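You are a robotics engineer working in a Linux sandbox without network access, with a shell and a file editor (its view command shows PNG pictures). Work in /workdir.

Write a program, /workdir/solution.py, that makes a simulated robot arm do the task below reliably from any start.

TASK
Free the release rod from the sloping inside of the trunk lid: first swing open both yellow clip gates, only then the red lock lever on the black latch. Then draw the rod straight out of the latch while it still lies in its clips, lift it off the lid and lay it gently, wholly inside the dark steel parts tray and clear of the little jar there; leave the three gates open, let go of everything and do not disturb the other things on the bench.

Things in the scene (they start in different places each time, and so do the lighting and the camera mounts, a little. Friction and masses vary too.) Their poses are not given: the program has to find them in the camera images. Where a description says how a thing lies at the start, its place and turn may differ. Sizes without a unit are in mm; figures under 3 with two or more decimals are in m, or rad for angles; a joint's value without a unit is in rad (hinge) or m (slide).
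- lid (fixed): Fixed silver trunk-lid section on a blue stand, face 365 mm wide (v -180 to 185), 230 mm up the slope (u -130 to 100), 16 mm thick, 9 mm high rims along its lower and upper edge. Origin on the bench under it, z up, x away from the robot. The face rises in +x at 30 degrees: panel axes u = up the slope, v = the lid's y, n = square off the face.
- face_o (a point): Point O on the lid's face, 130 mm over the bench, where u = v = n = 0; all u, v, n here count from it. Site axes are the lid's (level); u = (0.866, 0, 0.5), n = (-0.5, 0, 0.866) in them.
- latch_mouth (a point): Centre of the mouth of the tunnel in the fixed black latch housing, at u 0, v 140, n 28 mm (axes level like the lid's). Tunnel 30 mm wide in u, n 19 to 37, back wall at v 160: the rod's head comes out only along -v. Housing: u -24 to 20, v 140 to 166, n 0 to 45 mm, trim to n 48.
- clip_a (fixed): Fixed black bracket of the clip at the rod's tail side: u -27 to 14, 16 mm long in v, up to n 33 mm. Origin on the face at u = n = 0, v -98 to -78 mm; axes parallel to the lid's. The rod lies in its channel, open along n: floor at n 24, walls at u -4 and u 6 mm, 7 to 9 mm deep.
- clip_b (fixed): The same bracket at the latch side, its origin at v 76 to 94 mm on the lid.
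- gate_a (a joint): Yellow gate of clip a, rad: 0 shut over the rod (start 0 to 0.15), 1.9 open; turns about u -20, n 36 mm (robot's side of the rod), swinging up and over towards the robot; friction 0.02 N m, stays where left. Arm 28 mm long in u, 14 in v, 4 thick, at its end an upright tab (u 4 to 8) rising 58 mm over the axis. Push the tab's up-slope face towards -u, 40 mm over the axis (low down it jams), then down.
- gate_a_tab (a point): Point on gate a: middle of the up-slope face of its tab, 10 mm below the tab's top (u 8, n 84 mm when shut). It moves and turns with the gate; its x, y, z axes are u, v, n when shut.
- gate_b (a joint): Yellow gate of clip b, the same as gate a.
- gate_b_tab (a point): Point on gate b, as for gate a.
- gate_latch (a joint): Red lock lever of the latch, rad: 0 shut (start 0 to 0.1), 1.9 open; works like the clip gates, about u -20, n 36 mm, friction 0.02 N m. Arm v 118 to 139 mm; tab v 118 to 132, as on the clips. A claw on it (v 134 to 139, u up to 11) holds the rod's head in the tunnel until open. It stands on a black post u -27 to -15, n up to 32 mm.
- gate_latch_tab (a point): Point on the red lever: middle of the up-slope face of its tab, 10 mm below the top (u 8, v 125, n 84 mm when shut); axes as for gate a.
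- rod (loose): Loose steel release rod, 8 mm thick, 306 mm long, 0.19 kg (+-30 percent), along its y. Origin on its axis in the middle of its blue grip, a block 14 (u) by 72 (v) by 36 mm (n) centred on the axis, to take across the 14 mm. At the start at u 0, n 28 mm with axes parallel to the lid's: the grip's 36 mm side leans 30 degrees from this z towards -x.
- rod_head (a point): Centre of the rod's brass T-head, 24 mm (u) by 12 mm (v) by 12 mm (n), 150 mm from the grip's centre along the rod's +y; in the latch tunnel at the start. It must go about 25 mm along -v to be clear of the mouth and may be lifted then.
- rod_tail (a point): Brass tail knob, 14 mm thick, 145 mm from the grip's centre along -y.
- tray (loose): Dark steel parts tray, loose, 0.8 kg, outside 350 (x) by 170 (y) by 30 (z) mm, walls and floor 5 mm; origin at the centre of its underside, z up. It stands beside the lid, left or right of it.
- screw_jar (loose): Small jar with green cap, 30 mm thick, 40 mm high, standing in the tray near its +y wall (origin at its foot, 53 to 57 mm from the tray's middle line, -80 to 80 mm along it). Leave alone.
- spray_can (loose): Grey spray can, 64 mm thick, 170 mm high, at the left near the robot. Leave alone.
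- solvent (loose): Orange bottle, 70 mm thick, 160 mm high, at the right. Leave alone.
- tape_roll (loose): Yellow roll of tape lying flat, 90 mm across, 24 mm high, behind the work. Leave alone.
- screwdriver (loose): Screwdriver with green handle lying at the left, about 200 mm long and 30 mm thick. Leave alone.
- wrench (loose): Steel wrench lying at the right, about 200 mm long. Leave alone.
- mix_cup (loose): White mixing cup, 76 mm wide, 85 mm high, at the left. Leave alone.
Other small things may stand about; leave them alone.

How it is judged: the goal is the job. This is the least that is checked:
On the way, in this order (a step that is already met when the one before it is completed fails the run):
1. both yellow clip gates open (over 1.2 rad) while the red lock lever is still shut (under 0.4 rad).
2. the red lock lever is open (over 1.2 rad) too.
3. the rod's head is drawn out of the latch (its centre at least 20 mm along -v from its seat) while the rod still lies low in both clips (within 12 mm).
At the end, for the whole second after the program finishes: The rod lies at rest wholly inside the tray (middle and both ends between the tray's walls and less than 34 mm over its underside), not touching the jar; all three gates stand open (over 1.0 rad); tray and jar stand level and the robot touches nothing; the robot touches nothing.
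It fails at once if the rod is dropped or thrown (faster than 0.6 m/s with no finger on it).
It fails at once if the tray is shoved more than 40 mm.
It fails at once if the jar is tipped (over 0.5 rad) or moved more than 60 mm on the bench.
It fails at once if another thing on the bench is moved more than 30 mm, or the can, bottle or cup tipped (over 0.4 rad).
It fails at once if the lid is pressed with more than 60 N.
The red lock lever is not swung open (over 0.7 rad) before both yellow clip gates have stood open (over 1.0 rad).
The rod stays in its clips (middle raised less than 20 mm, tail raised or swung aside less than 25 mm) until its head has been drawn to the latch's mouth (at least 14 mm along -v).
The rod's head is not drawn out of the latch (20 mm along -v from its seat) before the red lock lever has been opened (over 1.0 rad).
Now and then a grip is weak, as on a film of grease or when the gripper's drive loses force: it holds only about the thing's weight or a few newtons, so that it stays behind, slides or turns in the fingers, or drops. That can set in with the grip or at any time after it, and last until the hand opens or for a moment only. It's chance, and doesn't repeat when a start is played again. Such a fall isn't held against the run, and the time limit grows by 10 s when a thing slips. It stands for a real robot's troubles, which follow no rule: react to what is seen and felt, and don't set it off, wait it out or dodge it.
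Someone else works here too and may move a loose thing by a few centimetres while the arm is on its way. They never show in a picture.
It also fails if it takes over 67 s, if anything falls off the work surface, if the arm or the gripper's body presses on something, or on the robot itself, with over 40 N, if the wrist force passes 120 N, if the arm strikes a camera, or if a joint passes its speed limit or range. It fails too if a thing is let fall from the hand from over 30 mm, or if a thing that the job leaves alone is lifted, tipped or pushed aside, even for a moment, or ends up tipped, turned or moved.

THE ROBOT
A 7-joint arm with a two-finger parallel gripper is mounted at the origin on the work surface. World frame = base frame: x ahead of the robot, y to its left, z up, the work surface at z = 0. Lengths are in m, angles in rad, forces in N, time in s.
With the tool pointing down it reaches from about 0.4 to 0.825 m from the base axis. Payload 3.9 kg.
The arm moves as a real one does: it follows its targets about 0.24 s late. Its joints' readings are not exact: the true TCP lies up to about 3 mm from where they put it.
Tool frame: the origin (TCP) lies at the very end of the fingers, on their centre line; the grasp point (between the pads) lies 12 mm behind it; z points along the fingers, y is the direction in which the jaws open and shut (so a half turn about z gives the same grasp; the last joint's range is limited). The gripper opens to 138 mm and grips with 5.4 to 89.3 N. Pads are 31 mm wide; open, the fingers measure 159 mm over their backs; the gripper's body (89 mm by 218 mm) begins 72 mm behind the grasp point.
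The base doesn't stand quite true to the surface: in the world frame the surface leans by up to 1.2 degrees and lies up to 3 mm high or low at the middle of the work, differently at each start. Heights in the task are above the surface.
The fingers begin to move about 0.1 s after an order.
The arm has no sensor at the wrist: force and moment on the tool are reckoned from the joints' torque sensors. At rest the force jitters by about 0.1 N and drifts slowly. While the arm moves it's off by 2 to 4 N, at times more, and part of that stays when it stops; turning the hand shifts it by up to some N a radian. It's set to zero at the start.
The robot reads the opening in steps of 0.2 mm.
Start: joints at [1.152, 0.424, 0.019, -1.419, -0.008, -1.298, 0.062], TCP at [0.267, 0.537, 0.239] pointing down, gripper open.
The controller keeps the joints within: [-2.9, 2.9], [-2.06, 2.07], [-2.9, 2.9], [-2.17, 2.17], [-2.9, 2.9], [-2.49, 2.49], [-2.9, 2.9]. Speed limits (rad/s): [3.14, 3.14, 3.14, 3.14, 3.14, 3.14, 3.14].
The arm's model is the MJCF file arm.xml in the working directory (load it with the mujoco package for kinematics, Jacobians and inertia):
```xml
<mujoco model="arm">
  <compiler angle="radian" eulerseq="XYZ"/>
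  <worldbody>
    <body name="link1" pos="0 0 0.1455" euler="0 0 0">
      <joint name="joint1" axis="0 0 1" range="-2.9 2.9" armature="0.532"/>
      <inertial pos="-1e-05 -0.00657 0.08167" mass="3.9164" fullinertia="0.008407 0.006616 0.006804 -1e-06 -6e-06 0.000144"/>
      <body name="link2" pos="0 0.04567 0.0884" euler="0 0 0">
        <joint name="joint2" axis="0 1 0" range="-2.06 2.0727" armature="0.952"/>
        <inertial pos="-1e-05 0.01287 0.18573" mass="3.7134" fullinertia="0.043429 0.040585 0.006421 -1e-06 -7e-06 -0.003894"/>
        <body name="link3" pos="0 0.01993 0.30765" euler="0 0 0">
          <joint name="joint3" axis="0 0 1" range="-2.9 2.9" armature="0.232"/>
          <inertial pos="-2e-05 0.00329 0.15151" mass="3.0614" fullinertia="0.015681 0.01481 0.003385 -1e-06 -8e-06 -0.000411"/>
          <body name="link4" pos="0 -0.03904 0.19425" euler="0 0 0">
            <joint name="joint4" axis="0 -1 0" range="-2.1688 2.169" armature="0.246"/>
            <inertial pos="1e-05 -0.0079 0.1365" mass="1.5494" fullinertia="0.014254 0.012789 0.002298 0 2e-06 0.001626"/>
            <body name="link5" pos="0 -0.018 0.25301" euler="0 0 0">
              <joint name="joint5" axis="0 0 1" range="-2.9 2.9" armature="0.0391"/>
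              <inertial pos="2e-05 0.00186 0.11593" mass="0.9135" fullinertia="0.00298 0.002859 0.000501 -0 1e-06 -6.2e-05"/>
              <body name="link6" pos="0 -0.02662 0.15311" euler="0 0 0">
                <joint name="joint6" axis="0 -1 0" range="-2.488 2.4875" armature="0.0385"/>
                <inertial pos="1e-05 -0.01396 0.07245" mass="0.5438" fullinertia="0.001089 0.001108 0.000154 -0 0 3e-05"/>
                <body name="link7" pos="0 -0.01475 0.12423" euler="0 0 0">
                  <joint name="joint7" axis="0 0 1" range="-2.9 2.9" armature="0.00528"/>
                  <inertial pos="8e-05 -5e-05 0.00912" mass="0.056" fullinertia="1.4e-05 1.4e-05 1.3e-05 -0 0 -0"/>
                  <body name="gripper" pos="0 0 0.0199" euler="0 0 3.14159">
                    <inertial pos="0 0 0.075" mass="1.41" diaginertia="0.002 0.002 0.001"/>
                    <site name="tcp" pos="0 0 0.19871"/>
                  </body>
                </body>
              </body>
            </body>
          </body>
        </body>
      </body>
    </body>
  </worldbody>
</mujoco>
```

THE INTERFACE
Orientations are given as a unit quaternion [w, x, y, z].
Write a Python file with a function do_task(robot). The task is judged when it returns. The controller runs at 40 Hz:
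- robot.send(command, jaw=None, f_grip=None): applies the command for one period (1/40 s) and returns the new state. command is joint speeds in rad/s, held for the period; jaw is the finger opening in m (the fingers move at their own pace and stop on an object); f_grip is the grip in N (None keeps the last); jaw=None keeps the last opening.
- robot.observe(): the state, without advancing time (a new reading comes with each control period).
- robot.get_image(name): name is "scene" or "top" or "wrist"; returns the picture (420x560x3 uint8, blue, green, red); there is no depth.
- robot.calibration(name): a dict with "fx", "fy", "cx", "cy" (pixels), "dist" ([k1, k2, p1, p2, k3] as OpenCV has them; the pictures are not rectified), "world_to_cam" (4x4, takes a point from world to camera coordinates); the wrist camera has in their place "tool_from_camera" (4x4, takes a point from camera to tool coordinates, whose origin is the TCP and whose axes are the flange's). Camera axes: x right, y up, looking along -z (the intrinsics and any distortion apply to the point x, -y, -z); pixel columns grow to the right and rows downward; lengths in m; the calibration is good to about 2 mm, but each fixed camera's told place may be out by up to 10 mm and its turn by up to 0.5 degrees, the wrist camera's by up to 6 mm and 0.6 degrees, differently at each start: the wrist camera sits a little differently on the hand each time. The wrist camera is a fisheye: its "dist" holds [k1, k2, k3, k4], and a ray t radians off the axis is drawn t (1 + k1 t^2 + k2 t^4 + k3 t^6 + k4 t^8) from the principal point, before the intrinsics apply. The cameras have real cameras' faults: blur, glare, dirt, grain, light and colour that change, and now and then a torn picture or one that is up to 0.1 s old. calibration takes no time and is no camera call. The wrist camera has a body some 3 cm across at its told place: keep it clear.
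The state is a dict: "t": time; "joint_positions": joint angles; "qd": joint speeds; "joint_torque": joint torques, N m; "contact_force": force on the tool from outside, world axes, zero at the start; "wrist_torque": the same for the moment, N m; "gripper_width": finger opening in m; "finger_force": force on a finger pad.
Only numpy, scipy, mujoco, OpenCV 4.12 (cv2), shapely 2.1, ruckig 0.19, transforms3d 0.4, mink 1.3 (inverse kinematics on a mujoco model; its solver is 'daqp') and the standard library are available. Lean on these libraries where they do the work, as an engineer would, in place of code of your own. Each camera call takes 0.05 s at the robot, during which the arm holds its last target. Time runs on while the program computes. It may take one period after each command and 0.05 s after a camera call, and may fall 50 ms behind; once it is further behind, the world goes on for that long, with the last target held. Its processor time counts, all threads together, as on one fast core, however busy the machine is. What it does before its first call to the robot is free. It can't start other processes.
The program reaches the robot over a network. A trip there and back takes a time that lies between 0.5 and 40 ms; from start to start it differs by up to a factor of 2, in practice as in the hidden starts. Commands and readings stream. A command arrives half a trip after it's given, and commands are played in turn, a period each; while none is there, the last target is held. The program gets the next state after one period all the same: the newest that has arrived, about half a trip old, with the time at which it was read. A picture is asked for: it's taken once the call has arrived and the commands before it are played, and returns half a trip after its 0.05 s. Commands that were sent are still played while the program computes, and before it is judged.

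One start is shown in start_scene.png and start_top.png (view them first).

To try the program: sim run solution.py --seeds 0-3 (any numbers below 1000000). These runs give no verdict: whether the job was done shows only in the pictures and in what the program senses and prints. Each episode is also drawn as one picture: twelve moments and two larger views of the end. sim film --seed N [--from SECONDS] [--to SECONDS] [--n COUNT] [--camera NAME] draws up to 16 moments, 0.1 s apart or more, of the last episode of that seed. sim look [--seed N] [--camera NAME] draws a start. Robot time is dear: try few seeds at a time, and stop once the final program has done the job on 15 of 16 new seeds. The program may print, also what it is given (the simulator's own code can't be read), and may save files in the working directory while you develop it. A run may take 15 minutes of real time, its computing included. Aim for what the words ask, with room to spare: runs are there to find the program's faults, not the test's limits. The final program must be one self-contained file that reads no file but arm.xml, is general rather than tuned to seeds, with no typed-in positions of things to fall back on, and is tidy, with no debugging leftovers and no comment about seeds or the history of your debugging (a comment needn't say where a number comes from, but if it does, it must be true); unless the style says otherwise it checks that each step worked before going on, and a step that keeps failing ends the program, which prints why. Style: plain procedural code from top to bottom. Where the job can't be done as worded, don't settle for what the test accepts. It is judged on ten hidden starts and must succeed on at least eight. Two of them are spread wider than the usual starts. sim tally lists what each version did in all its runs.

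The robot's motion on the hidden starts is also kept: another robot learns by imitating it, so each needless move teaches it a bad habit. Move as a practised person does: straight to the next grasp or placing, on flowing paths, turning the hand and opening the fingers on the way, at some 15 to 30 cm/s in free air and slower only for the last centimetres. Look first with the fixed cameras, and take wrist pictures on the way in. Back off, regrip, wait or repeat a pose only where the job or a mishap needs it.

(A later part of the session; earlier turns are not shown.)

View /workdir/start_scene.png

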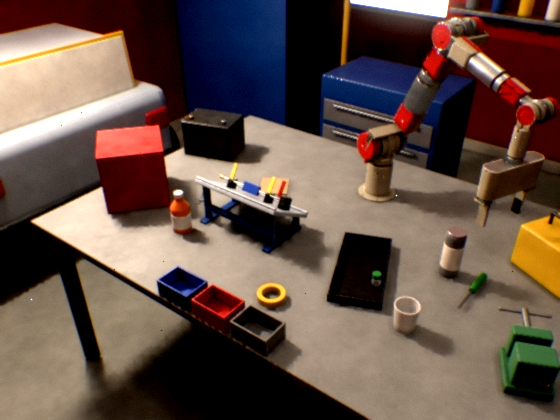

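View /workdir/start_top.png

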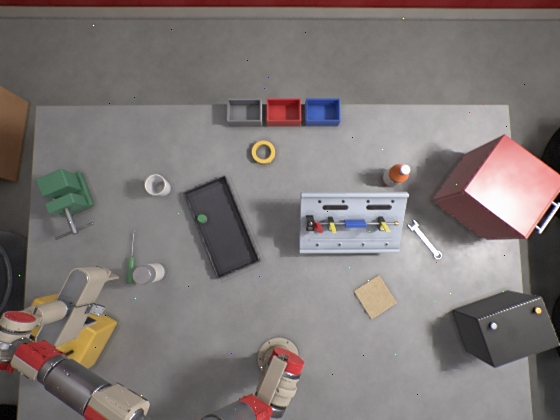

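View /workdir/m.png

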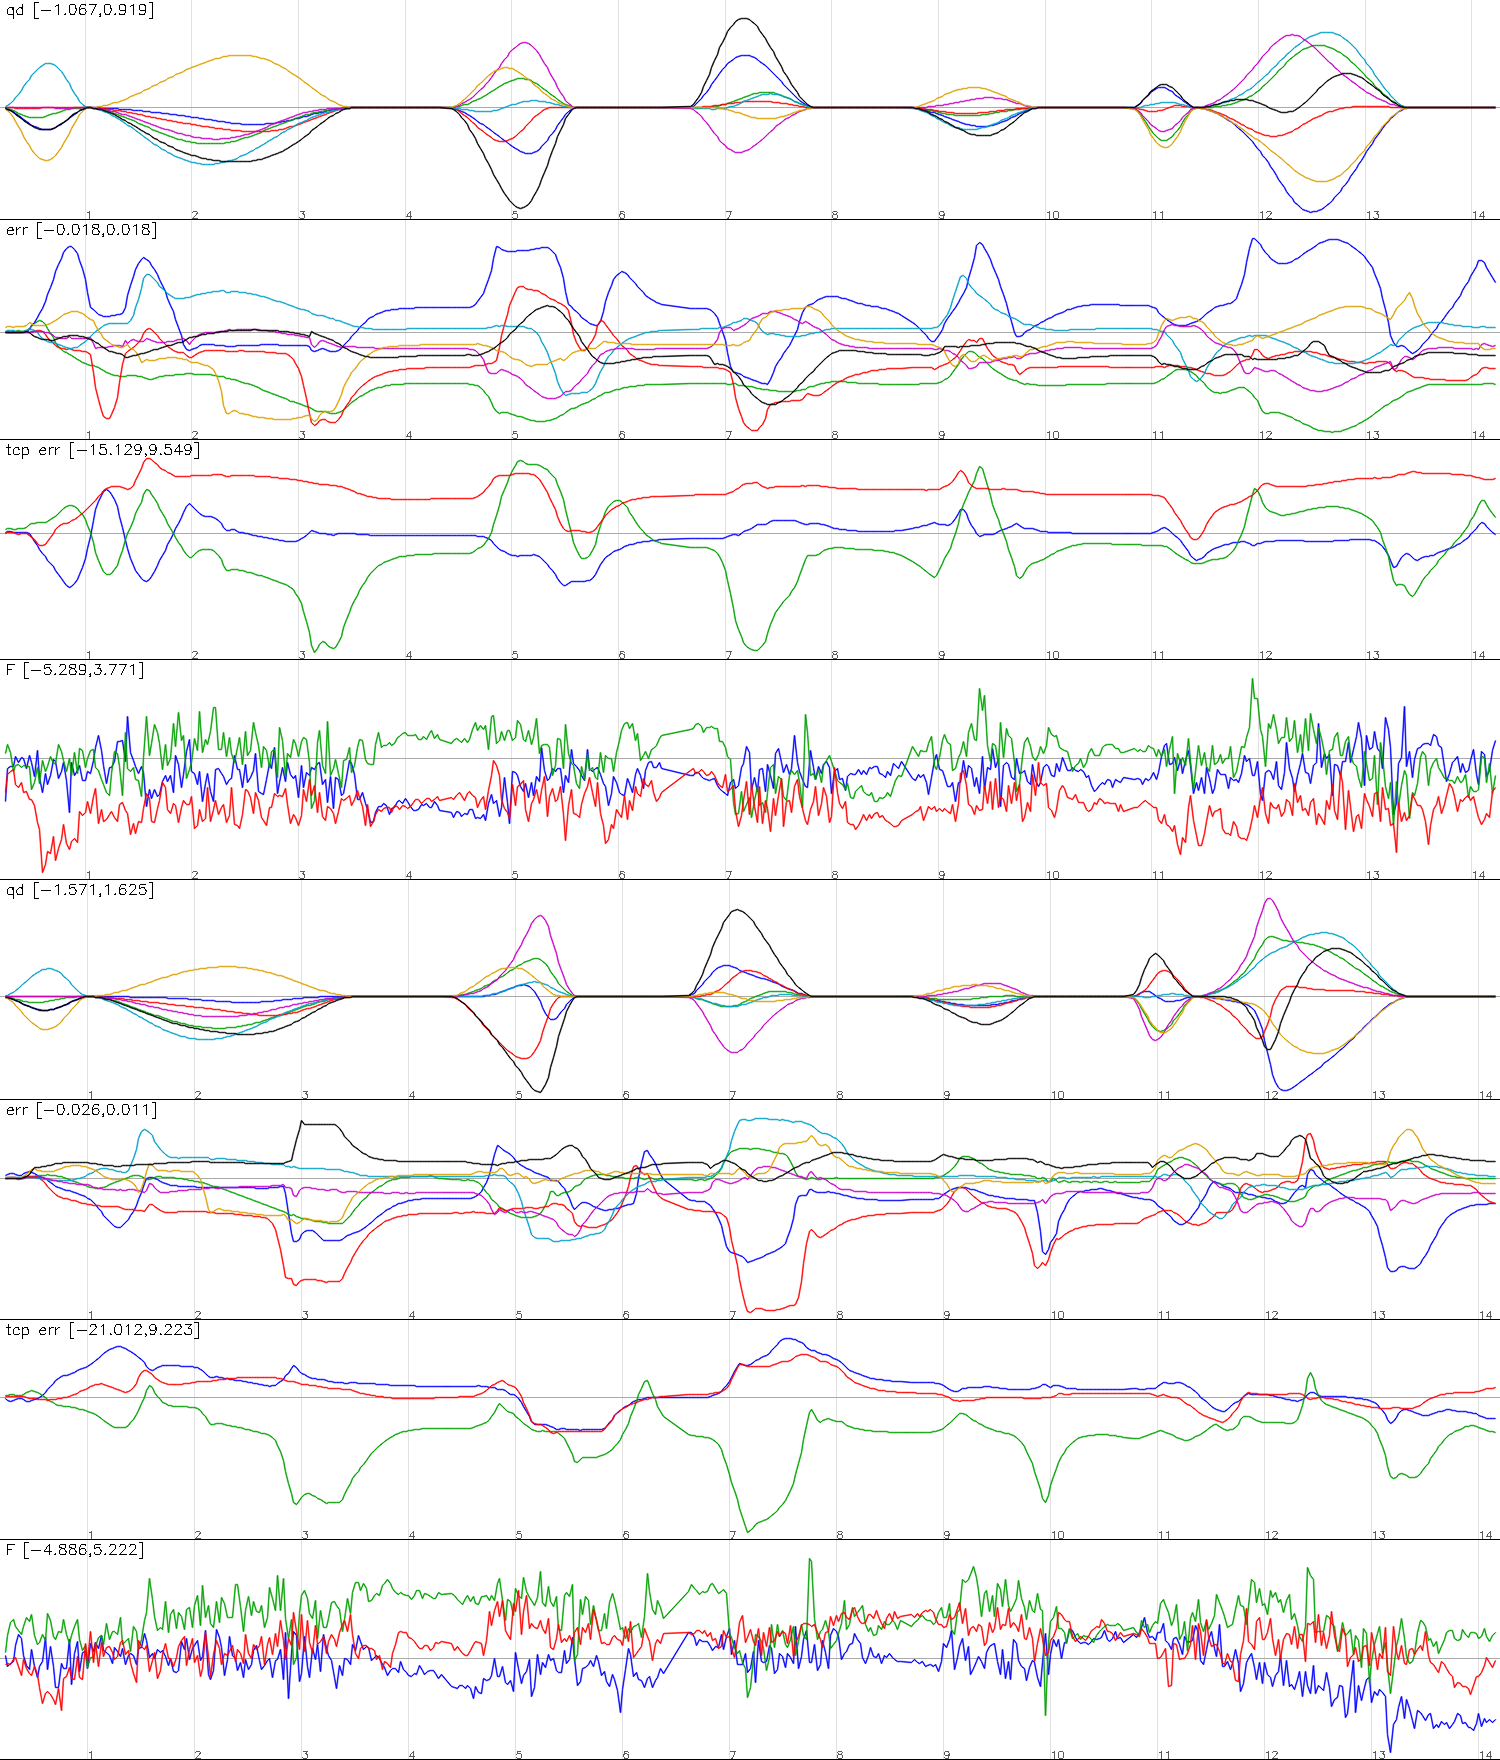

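```bash
cd /workdir; cat > solution.py <<'E'
"""Free the release rod from the trunk lid and lay it in the parts tray.

Poses are 4x4 matrices. The lid's frame has its origin at O and the axes u, v, n.
The rod's frame has y along the rod, x across the grip's 14 mm and z along its 36 mm.
"""
import itertools
from collections import deque
from types import SimpleNamespace

import cv2
import mink
import mujoco
import numpy as np
import shapely
from scipy.optimize import least_squares
from scipy.spatial.transform import Rotation

cv2.setNumThreads(1)

# ---------------------------------------------------------------- the things (m, rad)

SLOPE = np.radians(30)
FACE_HEIGHT = 0.130
LID_CORNERS = np.array([[-.13, -.18, 0], [.1, -.18, 0], [.1, .185, 0], [-.13, .185, 0]])
# The bolt holes in the lid's face, measured from wrist pictures.
HOLES = np.array([[u, v, 0] for u in (-.0973, .0707) for v in (-.1295, -.0445, .0405, .1205)])
HINGE = np.array([-.020, 0, .036])
CLIP_A_RANGE = np.arange(-.098, -.0779, .002)
CLIP_B_RANGE = np.arange(.076, .0941, .002)
LEVER_V = 0.125
ROD_N = 0.028
ROD_HALF = 0.156
GRIP_HALF = np.array([.007, .036, .018])
TRAY_HALF = np.array([.175, .085])
TRAY_WALL = 0.005
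TRAY_HEIGHT = 0.030
JAR_RADIUS, JAR_HEIGHT, JAR_Y = 0.015, 0.040, 0.055
BOTTLE_RADIUS = 0.035
CUBE = np.array(list(itertools.product((-1, 1), repeat=3)))

# ---------------------------------------------------------------- the robot

DT = 1 / 40
MODEL = mujoco.MjModel.from_xml_path("arm.xml")
DATA = mujoco.MjData(MODEL)
SERVO_DELAY, SERVO_LAG = 0.13, 0.14
FINGER_THICKNESS = 0.0103
BODY_HALF = (0.045, 0.109)
BODY_BEHIND_TCP = (0.084, 0.190)
HAND_ROW = 298            # wrist pictures show only the gripper's body below this row

FAST, BRISK, SLOW, CREEP = 0.28, 0.18, 0.08, 0.025
TURN_SPEED, JOINT_SPEED = 1.0, 1.6
GATE_TILT = np.radians(20)  # from -n towards upright, which keeps the elbow off its limit
GRIP_FORCE = 35.0
DRAW = 0.028
CARRY_HEIGHT = 0.235
TRIES = 4


class Failed(Exception):
    """A step kept failing; the message says why."""


# ---------------------------------------------------------------- poses

def pose(position=(0, 0, 0), rotvec=(0, 0, 0)):
    T = np.eye(4)
    T[:3, :3] = cv2.Rodrigues(np.array(rotvec, float))[0]
    T[:3, 3] = position
    return T


def apply(T, points):
    return np.asarray(points) @ T[:3, :3].T + T[:3, 3]


def inverse(T):
    return np.linalg.inv(T)


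def raised(T, offset):
    """The pose T moved by a world offset."""
    return pose(offset) @ T


def hand_over(u, v, n, tilt=0.0):
    """Tool pose in the lid's or the rod's frame: pointing along -n, jaws along u."""
    T = pose((u, v, n), (0, tilt, 0))
    T[:3, :3] = T[:3, :3] @ [[0, 1, 0], [1, 0, 0], [0, 0, -1]]
    return T


def tool_pose(q):
    DATA.qpos[:] = q
    mujoco.mj_kinematics(MODEL, DATA)
    T = pose(DATA.site_xpos[0])
    T[:3, :3] = DATA.site_xmat[0].reshape(3, 3)
    return T


# ---------------------------------------------------------------- motion

TOOL_TASK = mink.FrameTask("tcp", "site", position_cost=1.0, orientation_cost=0.3)
POSTURE_TASK = mink.PostureTask(MODEL, cost=2e-3, gain=0.3)
CONFIGURATION = mink.Configuration(MODEL)
HARD_LIMIT = mink.ConfigurationLimit(MODEL, gain=0.5, min_distance_from_limits=0.04)
EASY_LIMIT = mink.ConfigurationLimit(MODEL, gain=0.5, min_distance_from_limits=0.04)
EASY_LIMIT.lower[:] = MODEL.jnt_range[:, 0] + [.5, .5, .5, .13, .5, .5, .5]
EASY_LIMIT.upper[:] = MODEL.jnt_range[:, 1] - [.5, .5, .5, .13, .5, .5, .5]

# Joint goals pass through a bell-shaped window, which rounds every corner of the path.
# The lead term cancels most of the servo's own lag.
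BELL = np.hanning(20) / np.hanning(20).sum()
WINDOW = (BELL + 0.09 / DT * (BELL - np.roll(BELL, 1)))[:0:-1]


def solve_ik(q, goal, posture, limit=HARD_LIMIT, rounds=2):
    CONFIGURATION.update(q)
    TOOL_TASK.set_target(mink.SE3.from_matrix(goal))
    POSTURE_TASK.set_target(posture)
    for _ in range(rounds):
        step = mink.solve_ik(CONFIGURATION, [TOOL_TASK, POSTURE_TASK], 1.0, "daqp", limits=[limit])
        CONFIGURATION.integrate_inplace(step / max(1.0, np.abs(step).max() / 0.3), 1.0)
    return CONFIGURATION.q.copy()


def easy_posture(goal):
    """Joint angles for a tool pose, elbow up as far as a good margin to the limits allows."""
    bearing = np.arctan2(goal[1, 3], goal[0, 3])
    elbow_up = np.array([bearing + 0.3, 0.3, -0.3, -1.7, 0, -1.0, 0])
    elbow_up[6] = bearing - np.arctan2(goal[1, 0], goal[0, 0])
    start = np.clip(elbow_up, EASY_LIMIT.lower, EASY_LIMIT.upper)
    return solve_ik(start, goal, start, EASY_LIMIT, rounds=25)


def connect(robot):
    state = robot.observe()
    q = np.array(state["joint_positions"])
    return SimpleNamespace(
        robot=robot, state=state, goal=tool_pose(q), posture=q, target=q, offset=np.zeros(7),
        goals=deque([q] * len(WINDOW), len(WINDOW)), expected=deque([(state["t"], q)], 12),
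        forces=deque([np.zeros(3)] * 4, 4), jaw=None, grip=GRIP_FORCE, touching=False,
        calibration={name: robot.calibration(name) for name in ("top", "wrist")},
        mount=np.array(robot.calibration("wrist")["tool_from_camera"]))


def tick(arm, q=None):
    """Run one control period towards the joint goal q (by default the last one)."""
    arm.goals.append(arm.goals[-1] if q is None else q)
    wanted = WINDOW @ np.array(arm.goals)
    target = np.clip(wanted + arm.offset, MODEL.jnt_range[:, 0] + .025, MODEL.jnt_range[:, 1] - .025)
    speed = np.clip((target - arm.target) / DT, -2.4, 2.4)
    arm.target = arm.target + speed * DT
    arm.state = arm.robot.send(speed, jaw=arm.jaw, f_grip=arm.grip)
    arm.forces.append(np.array(arm.state["contact_force"]))

    # While slow and free, learn the steady difference between targets and readings.
    now, (before, lagged) = arm.state["t"], arm.expected[-1]
    arm.expected.append((now, wanted + (lagged - wanted) * np.exp((before - now) / SERVO_LAG)))
    if not arm.touching:
        times, angles = zip(*arm.expected)
        expected = np.array([np.interp(now - SERVO_DELAY, times, a) for a in np.transpose(angles)])
        gain = 1.5 / (1 + (np.abs(arm.state["qd"]).max() / 0.5) ** 2)
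        arm.offset += gain * DT * np.clip(expected - arm.state["joint_positions"], -.006, .006)


def go(arm, goal, speed, posture=None, until=None):
    """Lead the tool along a line; the arm trails it and flows on into the next line.

    Returns False if it was stopped because until() came true.
    """
    start, first_posture = arm.goal, arm.posture
    angles = Rotation.from_matrix([start[:3, :3], goal[:3, :3]]).as_euler("ZYX")
    turn = (angles[1] - angles[0] + np.pi) % (2 * np.pi) - np.pi
    shift = goal[:3, 3] - start[:3, 3]
    steps = max(1, round(max(np.linalg.norm(shift) / speed, np.abs(turn).max() / TURN_SPEED) / DT))
    for share in np.arange(1, steps + 1) / steps:
        arm.goal = pose(start[:3, 3] + share * shift)
        arm.goal[:3, :3] = Rotation.from_euler("ZYX", angles[0] + share * turn).as_matrix()
        if posture is not None:
            arm.posture = first_posture + share * (posture - first_posture)
        last = arm.goals[-1]
        q = solve_ik(last, arm.goal, arm.posture)
        if np.linalg.norm(tool_pose(q)[:3, 3] - arm.goal[:3, 3]) > 0.02:
            halt(arm)
            raise Failed(f"the arm cannot reach {goal[:3, 3].round(3)}")
        parts = int(np.abs(q - last).max() / (JOINT_SPEED * DT)) + 1
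        for part in range(1, parts + 1):
            tick(arm, last + (q - last) * part / parts)
            if until and until():
                halt(arm)
                return False
    return True


def wait(arm, seconds=0.6, until=None):
    """Let the arm catch up with its goal. Returns False if until() stopped it."""
    for _ in range(round(seconds / DT)):
        tick(arm)
        if until and until():
            halt(arm)
            return False
    return True


def halt(arm):
    """Make the place where the arm is, or can stop smoothly, its goal."""
    q = np.array(arm.state["joint_positions"])
    if np.abs(arm.state["qd"]).max() > 0.25:
        q = arm.goals[-1]
    else:
        arm.goals.extend([q] * len(WINDOW))
    arm.goal = tool_pose(q)


def tool_now(arm):
    return tool_pose(arm.state["joint_positions"])


def force(arm):
    return np.mean(arm.forces, axis=0)


def pressed(arm, direction, limit):
    """A test that comes true once the force along direction has grown by limit."""
    before = force(arm)
    return lambda: (force(arm) - before) @ direction > limit


# ---------------------------------------------------------------- pictures

def look(arm, name):
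    """Take a picture; returns its camera and its log-colour channels, white-balanced."""
    image = arm.robot.get_image(name)
    arm.state = arm.robot.observe()
    calibration = arm.calibration[name]
    view = SimpleNamespace(fisheye=name == "wrist", dist=np.array(calibration["dist"], float),
                           focal=np.array([calibration["fx"], calibration["fy"]]),
                           centre=np.array([calibration["cx"], calibration["cy"]]))
    if view.fisheye:
        view.tool = tool_pose(arm.state["joint_positions"] - 0.04 * np.array(arm.state["qd"]))
        view.pose = view.tool @ arm.mount
        view.jaw = arm.state["gripper_width"]
        image = image[:HAND_ROW]
    else:
        view.pose = inverse(calibration["world_to_cam"])
    logs = cv2.log(cv2.GaussianBlur(cv2.medianBlur(image, 3).astype(np.float32), (0, 0), 0.7) + 10)
    b, g, r = cv2.split(logs)
    middle = np.s_[:230:4, 130:400:4]
    b -= np.median((b - g)[middle])
    r -= np.median((r - g)[middle])
    view.logs, view.grey = logs, (b + g + r) / 3
    view.blue, view.red = b - r, r - g
    view.yellow, view.green = np.minimum(r, g) - b, g - np.maximum(r, b)
    return view


def to_pixels(view, points):
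    """Pixels of points given in the camera's frame."""
    x, y = points[..., 0] / -points[..., 2], points[..., 1] / points[..., 2]
    r2 = x * x + y * y + 1e-12
    if view.fisheye:
        angle = np.arctan(np.sqrt(r2))
        scale = angle * np.polyval([*view.dist[::-1], 1], angle * angle) / np.sqrt(r2)
        x, y = x * scale, y * scale
    else:
        k1, k2, p1, p2, k3 = view.dist
        scale = np.polyval([k3, k2, k1, 1], r2)
        x, y = (x * scale + 2 * p1 * x * y + p2 * (r2 + 2 * x * x),
                y * scale + 2 * p2 * x * y + p1 * (r2 + 2 * y * y))
    return np.stack([x, y], axis=-1) * view.focal + view.centre


def project(view, points, frame=np.eye(4)):
    return to_pixels(view, apply(inverse(view.pose) @ frame, points))


def on_plane(view, pixels, height, frame=np.eye(4)):
    """Where the rays through pixels meet the plane z = height of a frame, in that frame."""
    undistort = cv2.fisheye.undistortPoints if view.fisheye else cv2.undistortPoints
    flat = (np.reshape(pixels, (-1, 1, 2)) - view.centre) / view.focal
    x, y = undistort(flat, np.eye(3), view.dist).reshape(-1, 2).T
    camera = inverse(frame) @ view.pose
    rays = np.c_[x, -y, -np.ones_like(x)] @ camera[:3, :3].T
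    return camera[:3, 3] + rays * (height - camera[2, 3]) / rays[:, 2:]


def sample(channel, pixels, outside=0.0):
    table = pixels.reshape(-1, pixels.shape[-2], 2).astype(np.float32)
    values = cv2.remap(channel, table, None, cv2.INTER_LINEAR, borderValue=outside)
    return values.reshape(pixels.shape[:-1] + channel.shape[2:])


def blobs(mask, smallest, largest):
    """The pixel lists of the connected patches of a mask whose area is in range."""
    count, labels, stats, _ = cv2.connectedComponentsWithStats(mask.astype(np.uint8))
    return [np.argwhere(labels[y:y + h, x:x + w] == label)[:, ::-1] + (x, y)
            for label, (x, y, w, h, area) in enumerate(stats) if label and smallest <= area <= largest]


def grid(*axes):
    return np.stack(np.meshgrid(*axes, indexing="ij"), axis=-1).reshape(-1, len(axes))


def spread(reach, step):
    return np.arange(-round(reach / step), round(reach / step) + 1) * step


def clear_of_hand(view, margin=9):
    """Mask of the wrist picture's pixels that the fingers do not hide."""
    mask = np.ones(view.grey.shape, np.uint8)
    for side in (-1, 1):
        corners = (CUBE * (.0115, .006, .038) + (0, view.jaw / 2 + .006, -.038)) * (1, side, 1)
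        cv2.fillConvexPoly(mask, cv2.convexHull(project(view, corners, view.tool).astype(np.int32)), 0)
    return cv2.erode(mask, np.ones((margin, margin), np.uint8))


def align_camera(arm, view):
    """Correct the wrist camera's mount so that the shut fingertips lie where they are seen."""
    corners = np.array([[.0098, -.0118, -.048], [.0113, -FINGER_THICKNESS, 0],
                        [.0113, FINGER_THICKNESS, 0], [.0098, .0118, -.048]])
    shifts = grid(spread(.008, .0005), spread(.008, .0005), [0])
    score = 0
    for a, b in zip(corners, corners[1:]):
        points = np.linspace(a, b, 16)[1:-1] - shifts[:, None]
        pixels = project(view, points, view.tool)
        dx, dy = pixels[0, -1] - pixels[0, 0]
        normal = 1.2 * np.array([dy, -dx]) / np.hypot(dx, dy)
        step = sample(view.logs, pixels + normal) - sample(view.logs, pixels - normal)
        score += np.tanh(np.abs(step).sum(axis=2) / 0.6).mean(axis=1) / 3
    if score.max() < 0.35:
        return False
    arm.mount = pose(shifts[score.argmax()]) @ arm.mount
    view.pose = view.tool @ arm.mount
    return True


# ---------------------------------------------------------------- finding the lid and its gates

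def lid_frame(x, y, yaw, height=FACE_HEIGHT):
    return pose((x, y, height), (0, 0, yaw)) @ pose(rotvec=(0, -SLOPE, 0))


def find_lid(view):
    """Rough lid from above: a blue grip in line with two yellow gates and a red lever."""
    best_score, best = 0.12, None
    lines = np.r_[np.linspace(-.025, .025, 5), CLIP_A_RANGE, CLIP_B_RANGE, LEVER_V]
    marks = np.c_[0 * lines, lines, np.where(np.abs(lines) < .03, .04, .055)]
    marks = apply(lid_frame(0, 0, 0), marks)
    yaws = spread(0.7, 0.02)
    turned = marks @ Rotation.from_euler("z", yaws).as_matrix().transpose(0, 2, 1)
    blue, yellow, red = (cv2.GaussianBlur(c, (0, 0), 1.2) for c in (view.blue, view.yellow, view.red))
    for patch in blobs(blue > 0.25, 40, 600):
        grip = on_plane(view, patch.mean(axis=0), marks[2, 2])[0]
        origins = grip - turned[:, 2]
        pixels = project(view, turned + origins[:, None])
        clip_a, clip_b = np.split(sample(yellow, pixels[:, 5:-1]), [len(CLIP_A_RANGE)], axis=1)
        parts = [sample(blue, pixels[:, :5]).mean(axis=1), clip_a.max(axis=1), clip_b.max(axis=1),
                 sample(red, pixels[:, -1:])[:, 0]]
        score = np.prod(np.clip(parts, 0, None), axis=0) ** 0.25
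        i = score.argmax()
        if score[i] > best_score:
            best_score = score[i]
            best = SimpleNamespace(
                frame=lid_frame(*origins[i, :2], yaws[i]), sightings=[],
                gates=[CLIP_A_RANGE[clip_a[i].argmax()], CLIP_B_RANGE[clip_b[i].argmax()], LEVER_V])
    return best


def match_holes(view, frame):
    """Pair the lid's holes with dark round spots; returns (holes, pixels) or None."""
    smooth = cv2.GaussianBlur(view.grey, (0, 0), 3.5)
    xx, yy, xy = (cv2.Sobel(smooth, cv2.CV_32F, *order) for order in ((2, 0), (0, 2), (1, 1)))
    roundness = (xx + yy) / 2 - np.hypot((xx - yy) / 2, xy)
    peaks = (roundness == cv2.dilate(roundness, np.ones((11, 11)))) & (roundness > 0.008)
    rows, columns = np.nonzero((peaks & (clear_of_hand(view) > 0))[6:-6, 6:-6])
    rows, columns = rows + 6, columns + 6
    if len(rows) < 3:
        return None
    spots = np.c_[columns, rows].astype(float)
    for axis, (dr, dc) in enumerate(((0, 1), (1, 0))):
        low, mid, high = (smooth[rows + k * dr, columns + k * dc] for k in (-1, 0, 1))
        spots[:, axis] += np.clip((low - high) / (2 * (low - 2 * mid + high)), -1.5, 1.5)

    seen = on_plane(view, spots, 0, frame) @ [1, 1j, 0]
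    holes = HOLES @ [1, 1j, 0]
    turned = holes * np.exp(1j * spread(0.12, 0.02))[:, None]
    trials = np.array([turned + seen[s] - turned[:, h, None]
                       for s, h in np.argwhere(np.abs(seen[:, None] - holes) < 0.04)]).reshape(-1, len(holes))
    if not len(trials):
        return None
    misses = np.abs(trials[:, :, None] - seen)
    miss = misses[np.clip(1 - (misses.min(axis=2) / 0.008) ** 2, 0, 1).sum(axis=1).argmax()]
    found = miss.min(axis=1) < 0.006
    if found.sum() < 3 or np.ptp(HOLES[found, 0]) == 0:
        return None
    return HOLES[found], spots[miss.argmin(axis=1)[found]]


def fit_lid(sightings, frame):
    """The lid frame that best explains the holes seen, given that it stands about level."""
    def moved(x):
        return frame @ pose(x[:3], x[3:])

    def errors(x):
        T = moved(x)
        pixel_errors = [(project(view, holes, T) - spots).ravel() for view, holes, spots in sightings]
        return np.concatenate([*pixel_errors, [(T[2, 3] - FACE_HEIGHT) / .012, T[2, 1] / .02,
                                               (T[2, 0] - np.sin(SLOPE)) / .02]])
    return moved(least_squares(errors, np.zeros(6), loss="soft_l1", x_scale=.01, max_nfev=12, ftol=1e-3).x)


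def look_at_lid(arm, lid, steady=True, align=False):
    """A wrist picture with the lid's frame as seen in it. Steady ones refine the lid's pose."""
    for _ in range(TRIES):
        view = look(arm, "wrist")
        match = None if align and not align_camera(arm, view) else match_holes(view, lid.frame)
        if match is not None:
            tick(arm)
            view.lid = fit_lid([(view, *match)], lid.frame)
            if np.abs(project(view, match[0], view.lid) - match[1]).max() < 3:
                if steady:
                    lid.sightings.append((view, *match))
                    tick(arm)
                    lid.frame = fit_lid(lid.sightings, view.lid)
                return view
        wait(arm, 0.1)
    raise Failed("the wrist camera cannot make out the lid")


def fit_gate(view, colour, places, angles):
    """The place along v and the angle at which a gate's outline covers its colour best."""
    arm_and_tab = np.array([CUBE * (.014, .007, .002) + (.014, 0, 0), CUBE * (.002, .007, .029) + (.026, 0, .029)])
    trials = grid(places, angles)
    turns = Rotation.from_euler("y", -trials[:, 1]).as_matrix()
    corners = np.einsum("tij,bcj->tbci", turns, arm_and_tab) + HINGE
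    corners[..., 1] += trials[:, 0, None, None]
    pixels = project(view, corners, view.lid).round().astype(np.int32)
    low, high = np.maximum(pixels.min(axis=(0, 1, 2)) - 3, 0), pixels.max(axis=(0, 1, 2)) + 3
    area = np.s_[low[1]:high[1], low[0]:high[0]]
    clear = clear_of_hand(view)[area]
    seen = (colour[area] > 0.3) & (clear > 0)
    if seen.sum() < 50:
        return None
    overlaps = []
    for boxes in pixels - low.astype(np.int32):
        drawn = np.zeros_like(clear)
        for box in boxes:
            cv2.fillConvexPoly(drawn, cv2.convexHull(box), 1)
        drawn = (drawn & clear) > 0
        overlaps.append(np.count_nonzero(drawn & seen) / np.count_nonzero(drawn | seen))
    return trials[np.argmax(overlaps)] if max(overlaps) > 0.3 else None


def place_clip(view, lid, index):
    found = fit_gate(view, view.yellow, (CLIP_A_RANGE, CLIP_B_RANGE)[index], [0, 0.15])
    if found is not None:
        lid.gates[index] = found[0]


def gate_is_open(view, lid, index):
    colour = view.red if index == 2 else view.yellow
    found = fit_gate(view, colour, lid.gates[index] + spread(.003, .003), np.arange(0, 1.91, 0.1))
    return found is not None and found[1] > 1.35


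# ---------------------------------------------------------------- finding the tray

def tray_contrast(view, trials, gap):
    """How well each (x, y, z, yaw) outlines something darker than its surroundings."""
    along, across = np.linspace(-.16, .16, 11), np.linspace(-.07, .07, 7)
    normals = np.repeat([1j, -1j, 1, -1], [11, 11, 7, 7])
    rim = np.r_[along + 1j * TRAY_HALF[1], along - 1j * TRAY_HALF[1],
                TRAY_HALF[0] + 1j * across, -TRAY_HALF[0] + 1j * across]
    turn = np.exp(1j * trials[:, 3:])
    rim, normals = trials[:, :1] + 1j * trials[:, 1:2] + turn * rim, turn * normals
    # A wall whose outer face is in sight ends at its foot, the others at their top.
    outer_face = ((view.pose[0, 3] + 1j * view.pose[1, 3] - rim) / normals).real > 0
    z = trials[:, 2:3] + np.where(outer_face, 0, TRAY_HEIGHT)
    grey = np.where(clear_of_hand(view), view.grey, np.nan) if view.fisheye else view.grey
    inner, outer = (sample(grey, project(view, np.stack([p.real, p.imag, z], axis=-1)), np.nan)
                    for p in (rim - gap * normals, rim + gap * normals))
    contrast = np.tanh((outer - inner) / 0.6)
    return np.nansum(contrast, axis=1) / (np.isfinite(contrast).sum(axis=1) + 4)


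def fit_tray(view, trials):
    """The best of some rough tray poses, refined; returns (x, y, z, yaw) and its score."""
    best = trials[tray_contrast(view, trials, 0.006).argmax()]
    heights = spread(.008, .004) if view.fisheye else [0]
    for scale in (1, 0.4):
        trials = best + scale * grid(spread(.006, .003), spread(.006, .003), heights, spread(.03, .015))
        score = tray_contrast(view, trials, 0.002 if view.fisheye else 0.004)
        best = trials[score.argmax()]
    return best, score.max()


def green_caps(view, floor=0.0):
    """World places of green patches about the size of the jar's cap."""
    caps = []
    for patch in blobs(view.green > 0.18, 15, 6000):
        points = on_plane(view, patch[::1 + len(patch) // 200], floor + JAR_HEIGHT - 0.003)
        if 0.6 * JAR_RADIUS < np.linalg.norm(points.std(axis=0)) * np.sqrt(2) < 1.5 * JAR_RADIUS:
            caps.append(points.mean(axis=0))
    return caps


def tray_frame(fit):
    return pose(fit[:3], (0, 0, fit[3]))


def find_tray(view):
    """The tray from above: a dark rectangle with the green cap near its +y wall."""
    best_score, best = 0.2, None
    x, y, yaw = grid(spread(.09, .006), JAR_Y + spread(.005, .005), spread(1.1, .05)).T
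    for cap in green_caps(view):
        centres = cap[0] + 1j * cap[1] - (x + 1j * y) * np.exp(1j * yaw)
        fit, score = fit_tray(view, np.c_[centres.real, centres.imag, 0 * yaw, yaw])
        if score > best_score:
            best_score, best = score, SimpleNamespace(fit=fit, jar=cap)
    return best


def look_at_tray(arm, tray):
    """Find tray and jar again in a wrist picture, for they may have been moved."""
    for _ in range(TRIES):
        view = look(arm, "wrist")
        fit, score = fit_tray(view, tray.fit + grid(spread(.056, .008), spread(.056, .008), [0], spread(.2, .05)))
        if score > 0.2:
            jar = apply(tray_frame(fit) @ inverse(tray_frame(tray.fit)), tray.jar)
            caps = [cap for cap in green_caps(view, fit[2]) if np.linalg.norm(cap - jar) < 0.08]
            tray.fit, tray.jar = fit, min(caps, key=lambda cap: np.linalg.norm(cap - jar), default=jar)
            return view
        wait(arm, 0.1)
    raise Failed("the wrist camera cannot make out the tray")


def tall_things(view, lid):
    """Footprint of what the gripper's body could meet beside the tray: lid and orange bottle."""
    shapes = [shapely.Polygon(apply(lid.frame, LID_CORNERS)[:, :2])]
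    for patch in blobs((view.red > 0.3) & (view.yellow > 0.3), 100, 900):
        shapes.append(shapely.Point(on_plane(view, patch.mean(axis=0), 0.11)[0, :2]).buffer(BOTTLE_RADIUS + .005))
    return shapely.union_all(shapes)


# ---------------------------------------------------------------- finding the rod

COMPASS = np.array([np.cos(np.arange(16) * np.pi / 8), np.sin(np.arange(16) * np.pi / 8)])


def blue_patches(view):
    return blobs(view.blue > 0.38, 200, 12000)


def grip_outline(view, rod):
    """Extent, in 16 directions, of the blue patch where the rod's grip is expected, or None."""
    expected = project(view, CUBE * GRIP_HALF, rod)
    middle, size = expected.mean(axis=0), np.ptp(expected, axis=0).max()
    patch = min(blue_patches(view), key=lambda p: np.linalg.norm(p.mean(axis=0) - middle), default=None)
    if patch is None or np.linalg.norm(patch.mean(axis=0) - middle) > 0.7 * size:
        return None
    return (patch @ COMPASS).max(axis=0)


def fit_rod(sightings, rod, doubt):
    """Rod pose from outlines of its grip, and the misfit in pixels.

    doubt says how far the guess may be out along and about each of its axes.
    """
    def errors(x):
        T = rod @ pose(x[:3], x[3:])
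        outlines = [(project(view, CUBE * GRIP_HALF, T) @ COMPASS).max(axis=0) - seen for view, seen in sightings]
        return np.concatenate([*outlines, 2 * x / doubt])
    fit = least_squares(errors, np.zeros(6), loss="soft_l1", x_scale=doubt, max_nfev=20, ftol=1e-3)
    return rod @ pose(fit.x[:3], fit.x[3:]), np.abs(fit.fun[:-6]).mean()


def grip_offset(view, hold):
    """How far the grip's middle lies along the tool's x from the fingers, or None if unseen."""
    held = view.tool @ inverse(hold)
    tip = project(view, [.015, 0, 0], view.tool)
    for patch in blue_patches(view):
        if np.linalg.norm(patch - tip, axis=1).min() < 25:
            underside = apply(inverse(view.tool) @ held, CUBE * GRIP_HALF)[:, 2].max()
            end = on_plane(view, patch[patch[:, 1] <= patch[:, 1].min() + 2], underside, view.tool)
            return end[:, 0].max() - GRIP_HALF[1]
    return None


# ---------------------------------------------------------------- the gates

def over_gate(lid, index, u, n):
    """Tool pose at a gate; at clip b the fingers keep a little away from the red lever."""
    return lid.frame @ hand_over(u, lid.gates[index] - (0.002 if index == 1 else 0), n, GATE_TILT)


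def swing_gate(arm, lid, index):
    """Reach in behind the tab, follow it round its hinge with the shut fingertips, and leave."""
    jammed = lambda: np.linalg.norm(force(arm) - free) > 15
    go(arm, over_gate(lid, index, .026, .084), SLOW)
    free = force(arm)
    for angle in np.linspace(0, 1.75, 9):
        out = 0.028 + FINGER_THICKNESS * abs(np.cos(angle + GATE_TILT))
        up = 0.042 - (FINGER_THICKNESS * np.sin(angle + GATE_TILT) if angle < 1.2 else 0) * -0.0
        u, _, n = apply(pose(HINGE, (0, -angle, 0)), [out, 0, up])
        if not go(arm, over_gate(lid, index, u, n), 0.10, until=jammed):
            break
    wait(arm, 0.15, until=jammed)
    go(arm, over_gate(lid, index, -.052, .095), BRISK)


def come_to_gate(arm, lid, index):
    go(arm, over_gate(lid, index, .034, .130), BRISK)
    go(arm, over_gate(lid, index, .030, .108), 0.06)


def open_gates(arm, lid):
    """Open clip a, clip b and then the red lever; each is seen open before the next is touched."""
    arm.jaw = 0.0
    hover = over_gate(lid, 0, .040, .150)
    posture = easy_posture(lid.frame @ hand_over(0, -DRAW, ROD_N))
    go(arm, hover, FAST, posture)
    go(arm, over_gate(lid, 0, .033, .122), 0.055)
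    place_clip(look_at_lid(arm, lid, align=True), lid, 0)

    for index, name in enumerate(("clip gate a", "clip gate b", "the red lever")):
        for _ in range(TRIES):
            swing_gate(arm, lid, index)
            if index == 0:
                go(arm, lid.frame @ hand_over(-.015, lid.gates[0] + .075, .125, GATE_TILT), BRISK)
            elif index == 1:
                go(arm, over_gate(lid, 1, -.015, .120), BRISK)
                come_to_gate(arm, lid, 2)
            else:
                arm.jaw = 0.042
                come_to_rod(arm, lid.frame @ pose((0, 0, ROD_N)) @ hand_over(0, 0, -.011))
            view = look_at_lid(arm, lid, steady=index > 0)
            if gate_is_open(view, lid, index):
                break
            arm.jaw = 0.0
            go(arm, raised(arm.goal, .025 * lid.frame[:3, 2]), BRISK)
            come_to_gate(arm, lid, index)
            look_at_lid(arm, lid)
        else:
            raise Failed(f"{name} does not open")
        if index == 0:
            go(arm, lid.frame @ hand_over(.005, lid.gates[0] + .105, .127, GATE_TILT), BRISK)
            place_clip(view, lid, 1)
            come_to_gate(arm, lid, 1)
    return view


# ---------------------------------------------------------------- the rod

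def backed_off(tool, distance):
    return tool @ pose((0, 0, -distance))


def come_to_rod(arm, grasp, posture=None):
    go(arm, backed_off(grasp, .105), BRISK, posture)
    go(arm, backed_off(grasp, .072), 0.065)


def holding(arm):
    return arm.state["gripper_width"] > 0.009


def grasp_rod(arm, grasp, width):
    """Reach down to the grasp and shut the fingers, giving way sideways to centre on the grip."""
    blocked = pressed(arm, -grasp[:3, 2], 10)
    if not (go(arm, backed_off(grasp, .02), 0.12, until=blocked) and go(arm, grasp, 0.06, until=blocked)):
        return False
    arm.jaw = width + 0.012
    wait(arm, 0.5, until=blocked)
    free, arm.jaw, arm.touching = force(arm), 0.0, True
    for _ in range(14):
        sideways = (force(arm) - free) @ grasp[:3, 1]
        give = np.sign(sideways) * np.clip(abs(sideways) - 4, 0, 10) * 0.00002
        go(arm, arm.goal @ pose((0, give, 0)), SLOW)
    return abs(arm.state["gripper_width"] - width) < 0.004


def let_go(arm, width, rise):
    """Open the fingers a little and back straight out."""
    arm.jaw = width + 0.016
    wait(arm, 0.3)
    arm.touching = False
    go(arm, backed_off(arm.goal, .03), 0.12)
    go(arm, raised(arm.goal, (0, 0, rise - .03)), BRISK)


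def plan_laying(tray, obstacles, hold, slid):
    """Tool pose that lays the rod along the tray with most room to jar, walls and tall things."""
    frame = tray_frame(tray.fit)
    half = np.abs(hold[:3, :3].T) @ GRIP_HALF
    depth = -(inverse(hold))[2, 3]
    obstacles = shapely.transform(obstacles, lambda p: apply(inverse(frame), np.c_[p, 0 * p[:, 0]])[:, :2])
    jar = shapely.Point(apply(inverse(frame), tray.jar)[:2])
    y, roll = grid(spread(.055, .005), spread(.4, .05)).T
    body = np.array([(side * BODY_HALF[1] * np.cos(roll) - (behind - depth) * np.sin(roll))
                     for side in (-1, 1) for behind in BODY_BEHIND_TCP])
    fingers = half[1] + 0.008 + FINGER_THICKNESS + 0.03 * np.abs(roll)
    room = np.min([
        shapely.distance(shapely.box(-slid - BODY_HALF[0], y + body.min(axis=0),
                                     -slid + BODY_HALF[0], y + body.max(axis=0)), obstacles),
        shapely.distance(shapely.box(-slid - .016, y - fingers, -slid + .016, y + fingers), jar) - JAR_RADIUS,
        shapely.distance(shapely.box(-ROD_HALF, y - .018, ROD_HALF, y + .018), jar) - JAR_RADIUS,
        TRAY_HALF[1] - TRAY_WALL - np.abs(y) - fingers], axis=0)
    best = np.argmax(np.minimum(room, 0.02) + 0.1 * np.minimum(room, 0.035) - 0.015 * np.abs(roll))
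    if room[best] < 0.003:
        raise Failed("there is no room for the hand at the tray")
    y, roll = y[best], roll[best]
    height = TRAY_WALL + half[2] * np.cos(roll) + half[1] * abs(np.sin(roll))
    return frame @ pose((0, y, height), (roll, 0, 0)) @ pose((-slid, 0, -depth), (np.pi, 0, 0))


def lay_rod(arm, tray, obstacles, hold):
    """Carry the rod to the tray and set it down. Returns False if it is lost on the way."""
    lost = lambda: not holding(arm)

    def above(tool, height):
        return raised(tool, (0, 0, height - tool[2, 3]))

    laying = plan_laying(tray, obstacles, hold, 0.0)
    if not go(arm, above(laying, CARRY_HEIGHT), FAST, easy_posture(above(laying, .1)), until=lost):
        return False
    if not go(arm, above(laying, CARRY_HEIGHT - .04), SLOW, until=lost):
        return False
    slid = grip_offset(look_at_tray(arm, tray), hold)
    laying = plan_laying(tray, obstacles, hold, slid or 0.0)
    if not go(arm, raised(laying, (0, 0, .07)), BRISK, until=lost):
        return False
    landed = pressed(arm, (0, 0, 1), 6)
    stop = lambda: lost() or landed()
    arm.touching = True
    (go(arm, raised(laying, (0, 0, .012)), 0.12, until=stop)
     and go(arm, raised(laying, (0, 0, -.012)), CREEP, until=stop) and wait(arm, until=stop))
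    return holding(arm)


def run(arm):
    for _ in range(TRIES):
        view = look(arm, "top")
        lid, tray = find_lid(view), find_tray(view)
        if lid and tray:
            break
    else:
        raise Failed("the top camera does not show the lid and the tray")
    obstacles = tall_things(view, lid)
    view = open_gates(arm, lid)

    rod = view.lid @ pose((0, 0, ROD_N))
    rod, misfit = fit_rod([(view, grip_outline(view, rod))], rod, np.array([.002, .03, .001, .003, .05, .003]))
    hold = hand_over(0, 0, -.011)
    grasp_rod(arm, rod @ hold, .014)
    start = arm.goal
    go(arm, raised(start, -DRAW * lid.frame[:3, 1]), 0.05)
    wait(arm, 0.5)
    slid = grip_offset(look(arm, "wrist"), hold)
    go(arm, raised(arm.goal, .012 * lid.frame[:3, 2]), 0.05)
    arm.touching = False
    go(arm, raised(arm.goal, (0, 0, CARRY_HEIGHT - arm.goal[2, 3])), BRISK)
    lay_rod(arm, tray, obstacles, hold)
    let_go(arm, .014, .15)
    wait(arm)
    look(arm, "wrist")


def do_task(robot):
    arm = connect(robot)
    try:
        run(arm)
        print("The rod lies in the tray and the three gates are open.")
    except Failed as reason:
        print(f"Stopped: {reason}.")
E
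cat > t_top.py <<'E'
import solution as S, numpy as np, cv2, pickle, glob, time
from types import SimpleNamespace as NS
cal=pickle.load(open(sorted(glob.glob('data/p_*'))[0],'rb'))[0]
out=[]
for i in range(48):
    im=cv2.imread(f'looks/top_{i}.png'); arm=NS(robot=NS(get_image=lambda n:im,observe=lambda:0),calibration=cal)
    t=time.process_time(); v=S.look(arm,'top'); lid=S.find_lid(v); t1=time.process_time(); tr=S.find_tray(v); t2=time.process_time()
    im=cv2.resize(im,None,fx=1.5,fy=1.5); d=lambda p,c:cv2.polylines(im,[((p+.5)*1.5*8-4).astype(np.int32)],True,c,1,cv2.LINE_AA,3)
    if lid: d(S.project(v,S.LID_CORNERS,lid.frame),(0,0,255))
    if tr: d(S.project(v,np.array([[-1,-1,1],[1,-1,1],[1,1,1],[-1,1,1]])*[.175,.085,.03],S.tray_frame(tr.fit)),(0,255,0))
    if lid and tr:
        ob=S.tall_things(v,lid)
        for g in getattr(ob,'geoms',[]):
            if g.area<.02: p=np.array(g.exterior.coords); d(S.project(v,np.c_[p,.11+0*p[:,0]]),(255,255,0))
        try: L=S.inverse(S.tray_frame(tr.fit))@S.plan_laying(tr,ob,S.hand_over(0,0,-.011),0)
        except S.Failed as e: print(e)
        print(i,lid.frame[:2,3].round(3),np.arctan2(-lid.frame[0,1],lid.frame[1,1]).round(2),np.round(lid.gates,3),tr.fit.round(3),S.tray_contrast(v,tr.fit[None],.004).round(2),L[1,3].round(3),L[1,2].round(2),round(t1-t,3),round(t2-t1,3))
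    else: print(i,'FAIL',lid,tr)
    out.append(im[150:450,200:670])
for k in (0,1): cv2.imwrite(f'm{k}.png',np.vstack([np.hstack(out[j:j+4]) for j in range(24*k,24*k+24,4)]))
E
python t_top.py
```

```text
0 [ 0.556 -0.28 ] -0.14 [-0.08   0.076  0.125] [ 0.67   0.143  0.    -0.341] [0.32] -0.02 -0.0 0.007 0.023
1 [0.527 0.063] 0.16 [-0.082  0.086  0.125] [ 0.669 -0.278  0.     0.074] [0.39] -0.005 -0.0 0.006 0.046
2 [ 0.552 -0.264] -0.14 [-0.084  0.084  0.125] [ 0.521  0.229  0.    -0.285] [0.41] -0.025 -0.0 0.004 0.113
3 [0.621 0.079] -0.0 [-0.086  0.086  0.125] [ 0.48  -0.289  0.    -0.506] [0.51] -0.02 -0.0 0.005 0.018
4 [ 0.562 -0.094] -0.14 [-0.08   0.088  0.125] [0.588 0.267 0.    0.291] [0.42] -0.015 -0.0 0.004 0.03
5 [0.555 0.283] -0.04 [-0.086  0.094  0.125] [ 0.544 -0.121  0.     0.041] [0.5] -0.02 -0.0 0.004 0.016
6 [ 0.497 -0.253] -0.04 [-0.092  0.094  0.125] [ 0.504  0.142  0.    -0.141] [0.5] -0.015 -0.0 0.004 0.016
7 [0.546 0.091] -0.1 [-0.092  0.082  0.125] [ 0.498 -0.212  0.    -0.165] [0.51] -0.02 -0.0 0.004 0.017
8 [ 0.518 -0.139] 0.08 [-0.088  0.078  0.125] [ 0.637  0.183  0.    -0.306] [0.49] -0.005 -0.0 0.005 0.032
9 [0.527 0.244] 0.12 [-0.088  0.088  0.125] [ 0.487 -0.269  0.     0.1  ] [0.48] -0.02 -0.0 0.005 0.03
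10 [ 0.674 -0.121] -0.12 [-0.078  0.09   0.125] [0.625 0.284 0.    0.327] [0.43] -0.015 -0.0 0.004 0.049
11 [ 0.591 -0.251] -0.12 [-0.088  0.076  0.125] [ 0.469  0.103  0.    -0.485] [0.3] -0.02 -0.0 0.005 0.014
12 [0.633 0.204] -0.1 [-0.098  0.078  0.125] [ 0.482 -0.191  0.    -0.08 ] [0.49] -0.02 -0.0 0.004 0.048
13 [0.584 0.223] -0.06 [-0.09   0.084  0.125] [ 0.621 -0.2    0.    -0.465] [0.39] -0.02 -0.0 0.004 0.07
14 [0.687 0.115] 0.1 [-0.08   0.09   0.125] [ 0.575 -0.196  0.     0.035] [0.46] -0.02 -0.0 0.004 0.017
15 [ 0.567 -0.278] -0.14 [-0.078  0.092  0.125] [0.512 0.207 0.    0.121] [0.51] -0.02 -0.0 0.004 0.029
16 [0.546 0.108] -0.02 [-0.094  0.084  0.125] [ 0.496 -0.284  0.    -0.241] [0.53] -0.025 -0.0 0.004 0.029
17 [ 0.616 -0.225] -0.06 [-0.092  0.092  0.125] [ 0.469  0.116  0.    -0.085] [0.5] -0.01 -0.0 0.004 0.016
18 [0.578 0.267] -0.16 [-0.09   0.086  0.125] [ 0.621 -0.223  0.     0.08 ] [0.45] -0.02 -0.0 0.006 0.022
19 [0.498 0.091] -0.14 [-0.078  0.086  0.125] [ 0.477 -0.264  0.    -0.494] [0.45] -0.02 -0.0 0.005 0.016
20 [0.616 0.076] -0.0 [-0.086  0.076  0.125] [ 0.612 -0.226  0.    -0.15 ] [0.46] -0.025 -0.0 0.005 0.015
21 [ 0.547 -0.082] -0.12 [-0.092  0.08   0.125] [0.519 0.283 0.    0.247] [0.51] -0.015 -0.0 0.005 0.022
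22 [0.615 0.177] 0.06 [-0.084  0.082  0.125] [ 0.511 -0.294  0.    -0.173] [0.4] -0.02 -0.0 0.005 0.017
23 [ 0.568 -0.252] -0.14 [-0.086  0.08   0.125] [0.529 0.246 0.    0.006] [0.43] -0.02 -0.0 0.005 0.05
24 [0.637 0.098] -0.02 [-0.082  0.078  0.125] [ 0.503 -0.268  0.    -0.18 ] [0.49] -0.025 -0.0 0.005 0.017
25 [ 0.64  -0.114] -0.02 [-0.078  0.09   0.125] [0.521 0.254 0.    0.394] [0.44] -0.02 -0.0 0.005 0.049
26 [ 0.615 -0.209] 0.04 [-0.082  0.084  0.125] [ 0.617  0.249  0.    -0.318] [0.38] -0.015 -0.0 0.005 0.032
27 [0.538 0.181] -0.08 [-0.088  0.09   0.125] [ 0.575 -0.164  0.    -0.185] [0.47] -0.02 -0.0 0.005 0.033
28 [ 0.69  -0.117] -0.16 [-0.088  0.076  0.125] [0.564 0.27  0.    0.35 ] [0.36] -0.02 -0.0 0.005 0.018
29 [ 0.688 -0.125] -0.04 [-0.084  0.092  0.125] [ 0.482  0.256  0.    -0.044] [0.42] -0.015 -0.0 0.005 0.018
30 [ 0.558 -0.285] 0.06 [-0.09   0.084  0.125] [ 0.519  0.186  0.    -0.056] [0.49] -0.02 -0.0 0.005 0.032
31 [0.621 0.155] -0.04 [-0.082  0.08   0.125] [ 0.626 -0.143  0.    -0.15 ] [0.41] -0.025 -0.0 0.005 0.035
32 [0.583 0.273] -0.04 [-0.092  0.094  0.125] [ 0.67  -0.238  0.    -0.056] [0.43] -0.02 -0.0 0.005 0.018
33 [0.593 0.092] -0.1 [-0.094  0.082  0.125] [ 0.65  -0.225  0.    -0.091] [0.4] -0.025 -0.0 0.005 0.051
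34 [ 0.574 -0.253] 0.02 [-0.078  0.076  0.125] [0.553 0.141 0.    0.314] [0.43] -0.02 -0.0 0.006 0.023
35 [0.542 0.079] 0.16 [-0.078  0.086  0.125] [ 0.661 -0.243  0.     0.371] [0.51] -0.025 -0.0 0.005 0.02
36 [ 0.489 -0.286] -0.04 [-0.086  0.09   0.125] [0.54  0.088 0.    0.035] [0.37] -0.02 -0.0 0.005 0.035
37 [0.625 0.066] 0.08 [-0.078  0.08   0.125] [ 0.606 -0.274  0.    -0.124] [0.42] -0.02 -0.0 0.005 0.02
38 [ 0.628 -0.273] 0.04 [-0.09   0.09   0.125] [ 0.621  0.038  0.    -0.026] [0.38] -0.001 -0.1 0.005 0.032
39 [0.524 0.077] -0.04 [-0.082  0.08   0.125] [ 0.6   -0.282  0.    -0.258] [0.34] -0.02 -0.0 0.005 0.033
40 [0.611 0.118] -0.12 [-0.092  0.076  0.125] [ 0.598 -0.248  0.     0.059] [0.47] -0.02 -0.0 0.005 0.031
41 [ 0.571 -0.212] 0.1 [-0.084  0.082  0.125] [0.506 0.214 0.    0.159] [0.47] -0.015 -0.0 0.004 0.016
42 [ 0.522 -0.274] 0.02 [-0.084  0.088  0.125] [0.589 0.232 0.    0.229] [0.55] -0.015 -0.0 0.005 0.066
43 [ 0.67  -0.152] 0.08 [-0.078  0.082  0.125] [ 0.577  0.203  0.    -0.009] [0.44] -0.015 -0.0 0.005 0.018
44 [ 0.619 -0.119] 0.16 [-0.078  0.092  0.125] [0.617 0.179 0.    0.02 ] [0.37] -0.019 -0.39 0.005 0.017
45 [ 0.561 -0.149] 0.1 [-0.086  0.084  0.125] [0.591 0.156 0.    0.077] [0.39] -0.024 -0.39 0.005 0.035
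46 [ 0.668 -0.185] 0.04 [-0.078  0.078  0.125] [0.556 0.144 0.    0.335] [0.47] -0.01 -0.0 0.005 0.031
47 [ 0.558 -0.232] -0.08 [-0.08   0.092  0.125] [0.58  0.283 0.    0.565] [0.47] -0.015 -0.0 0.005 0.018
```

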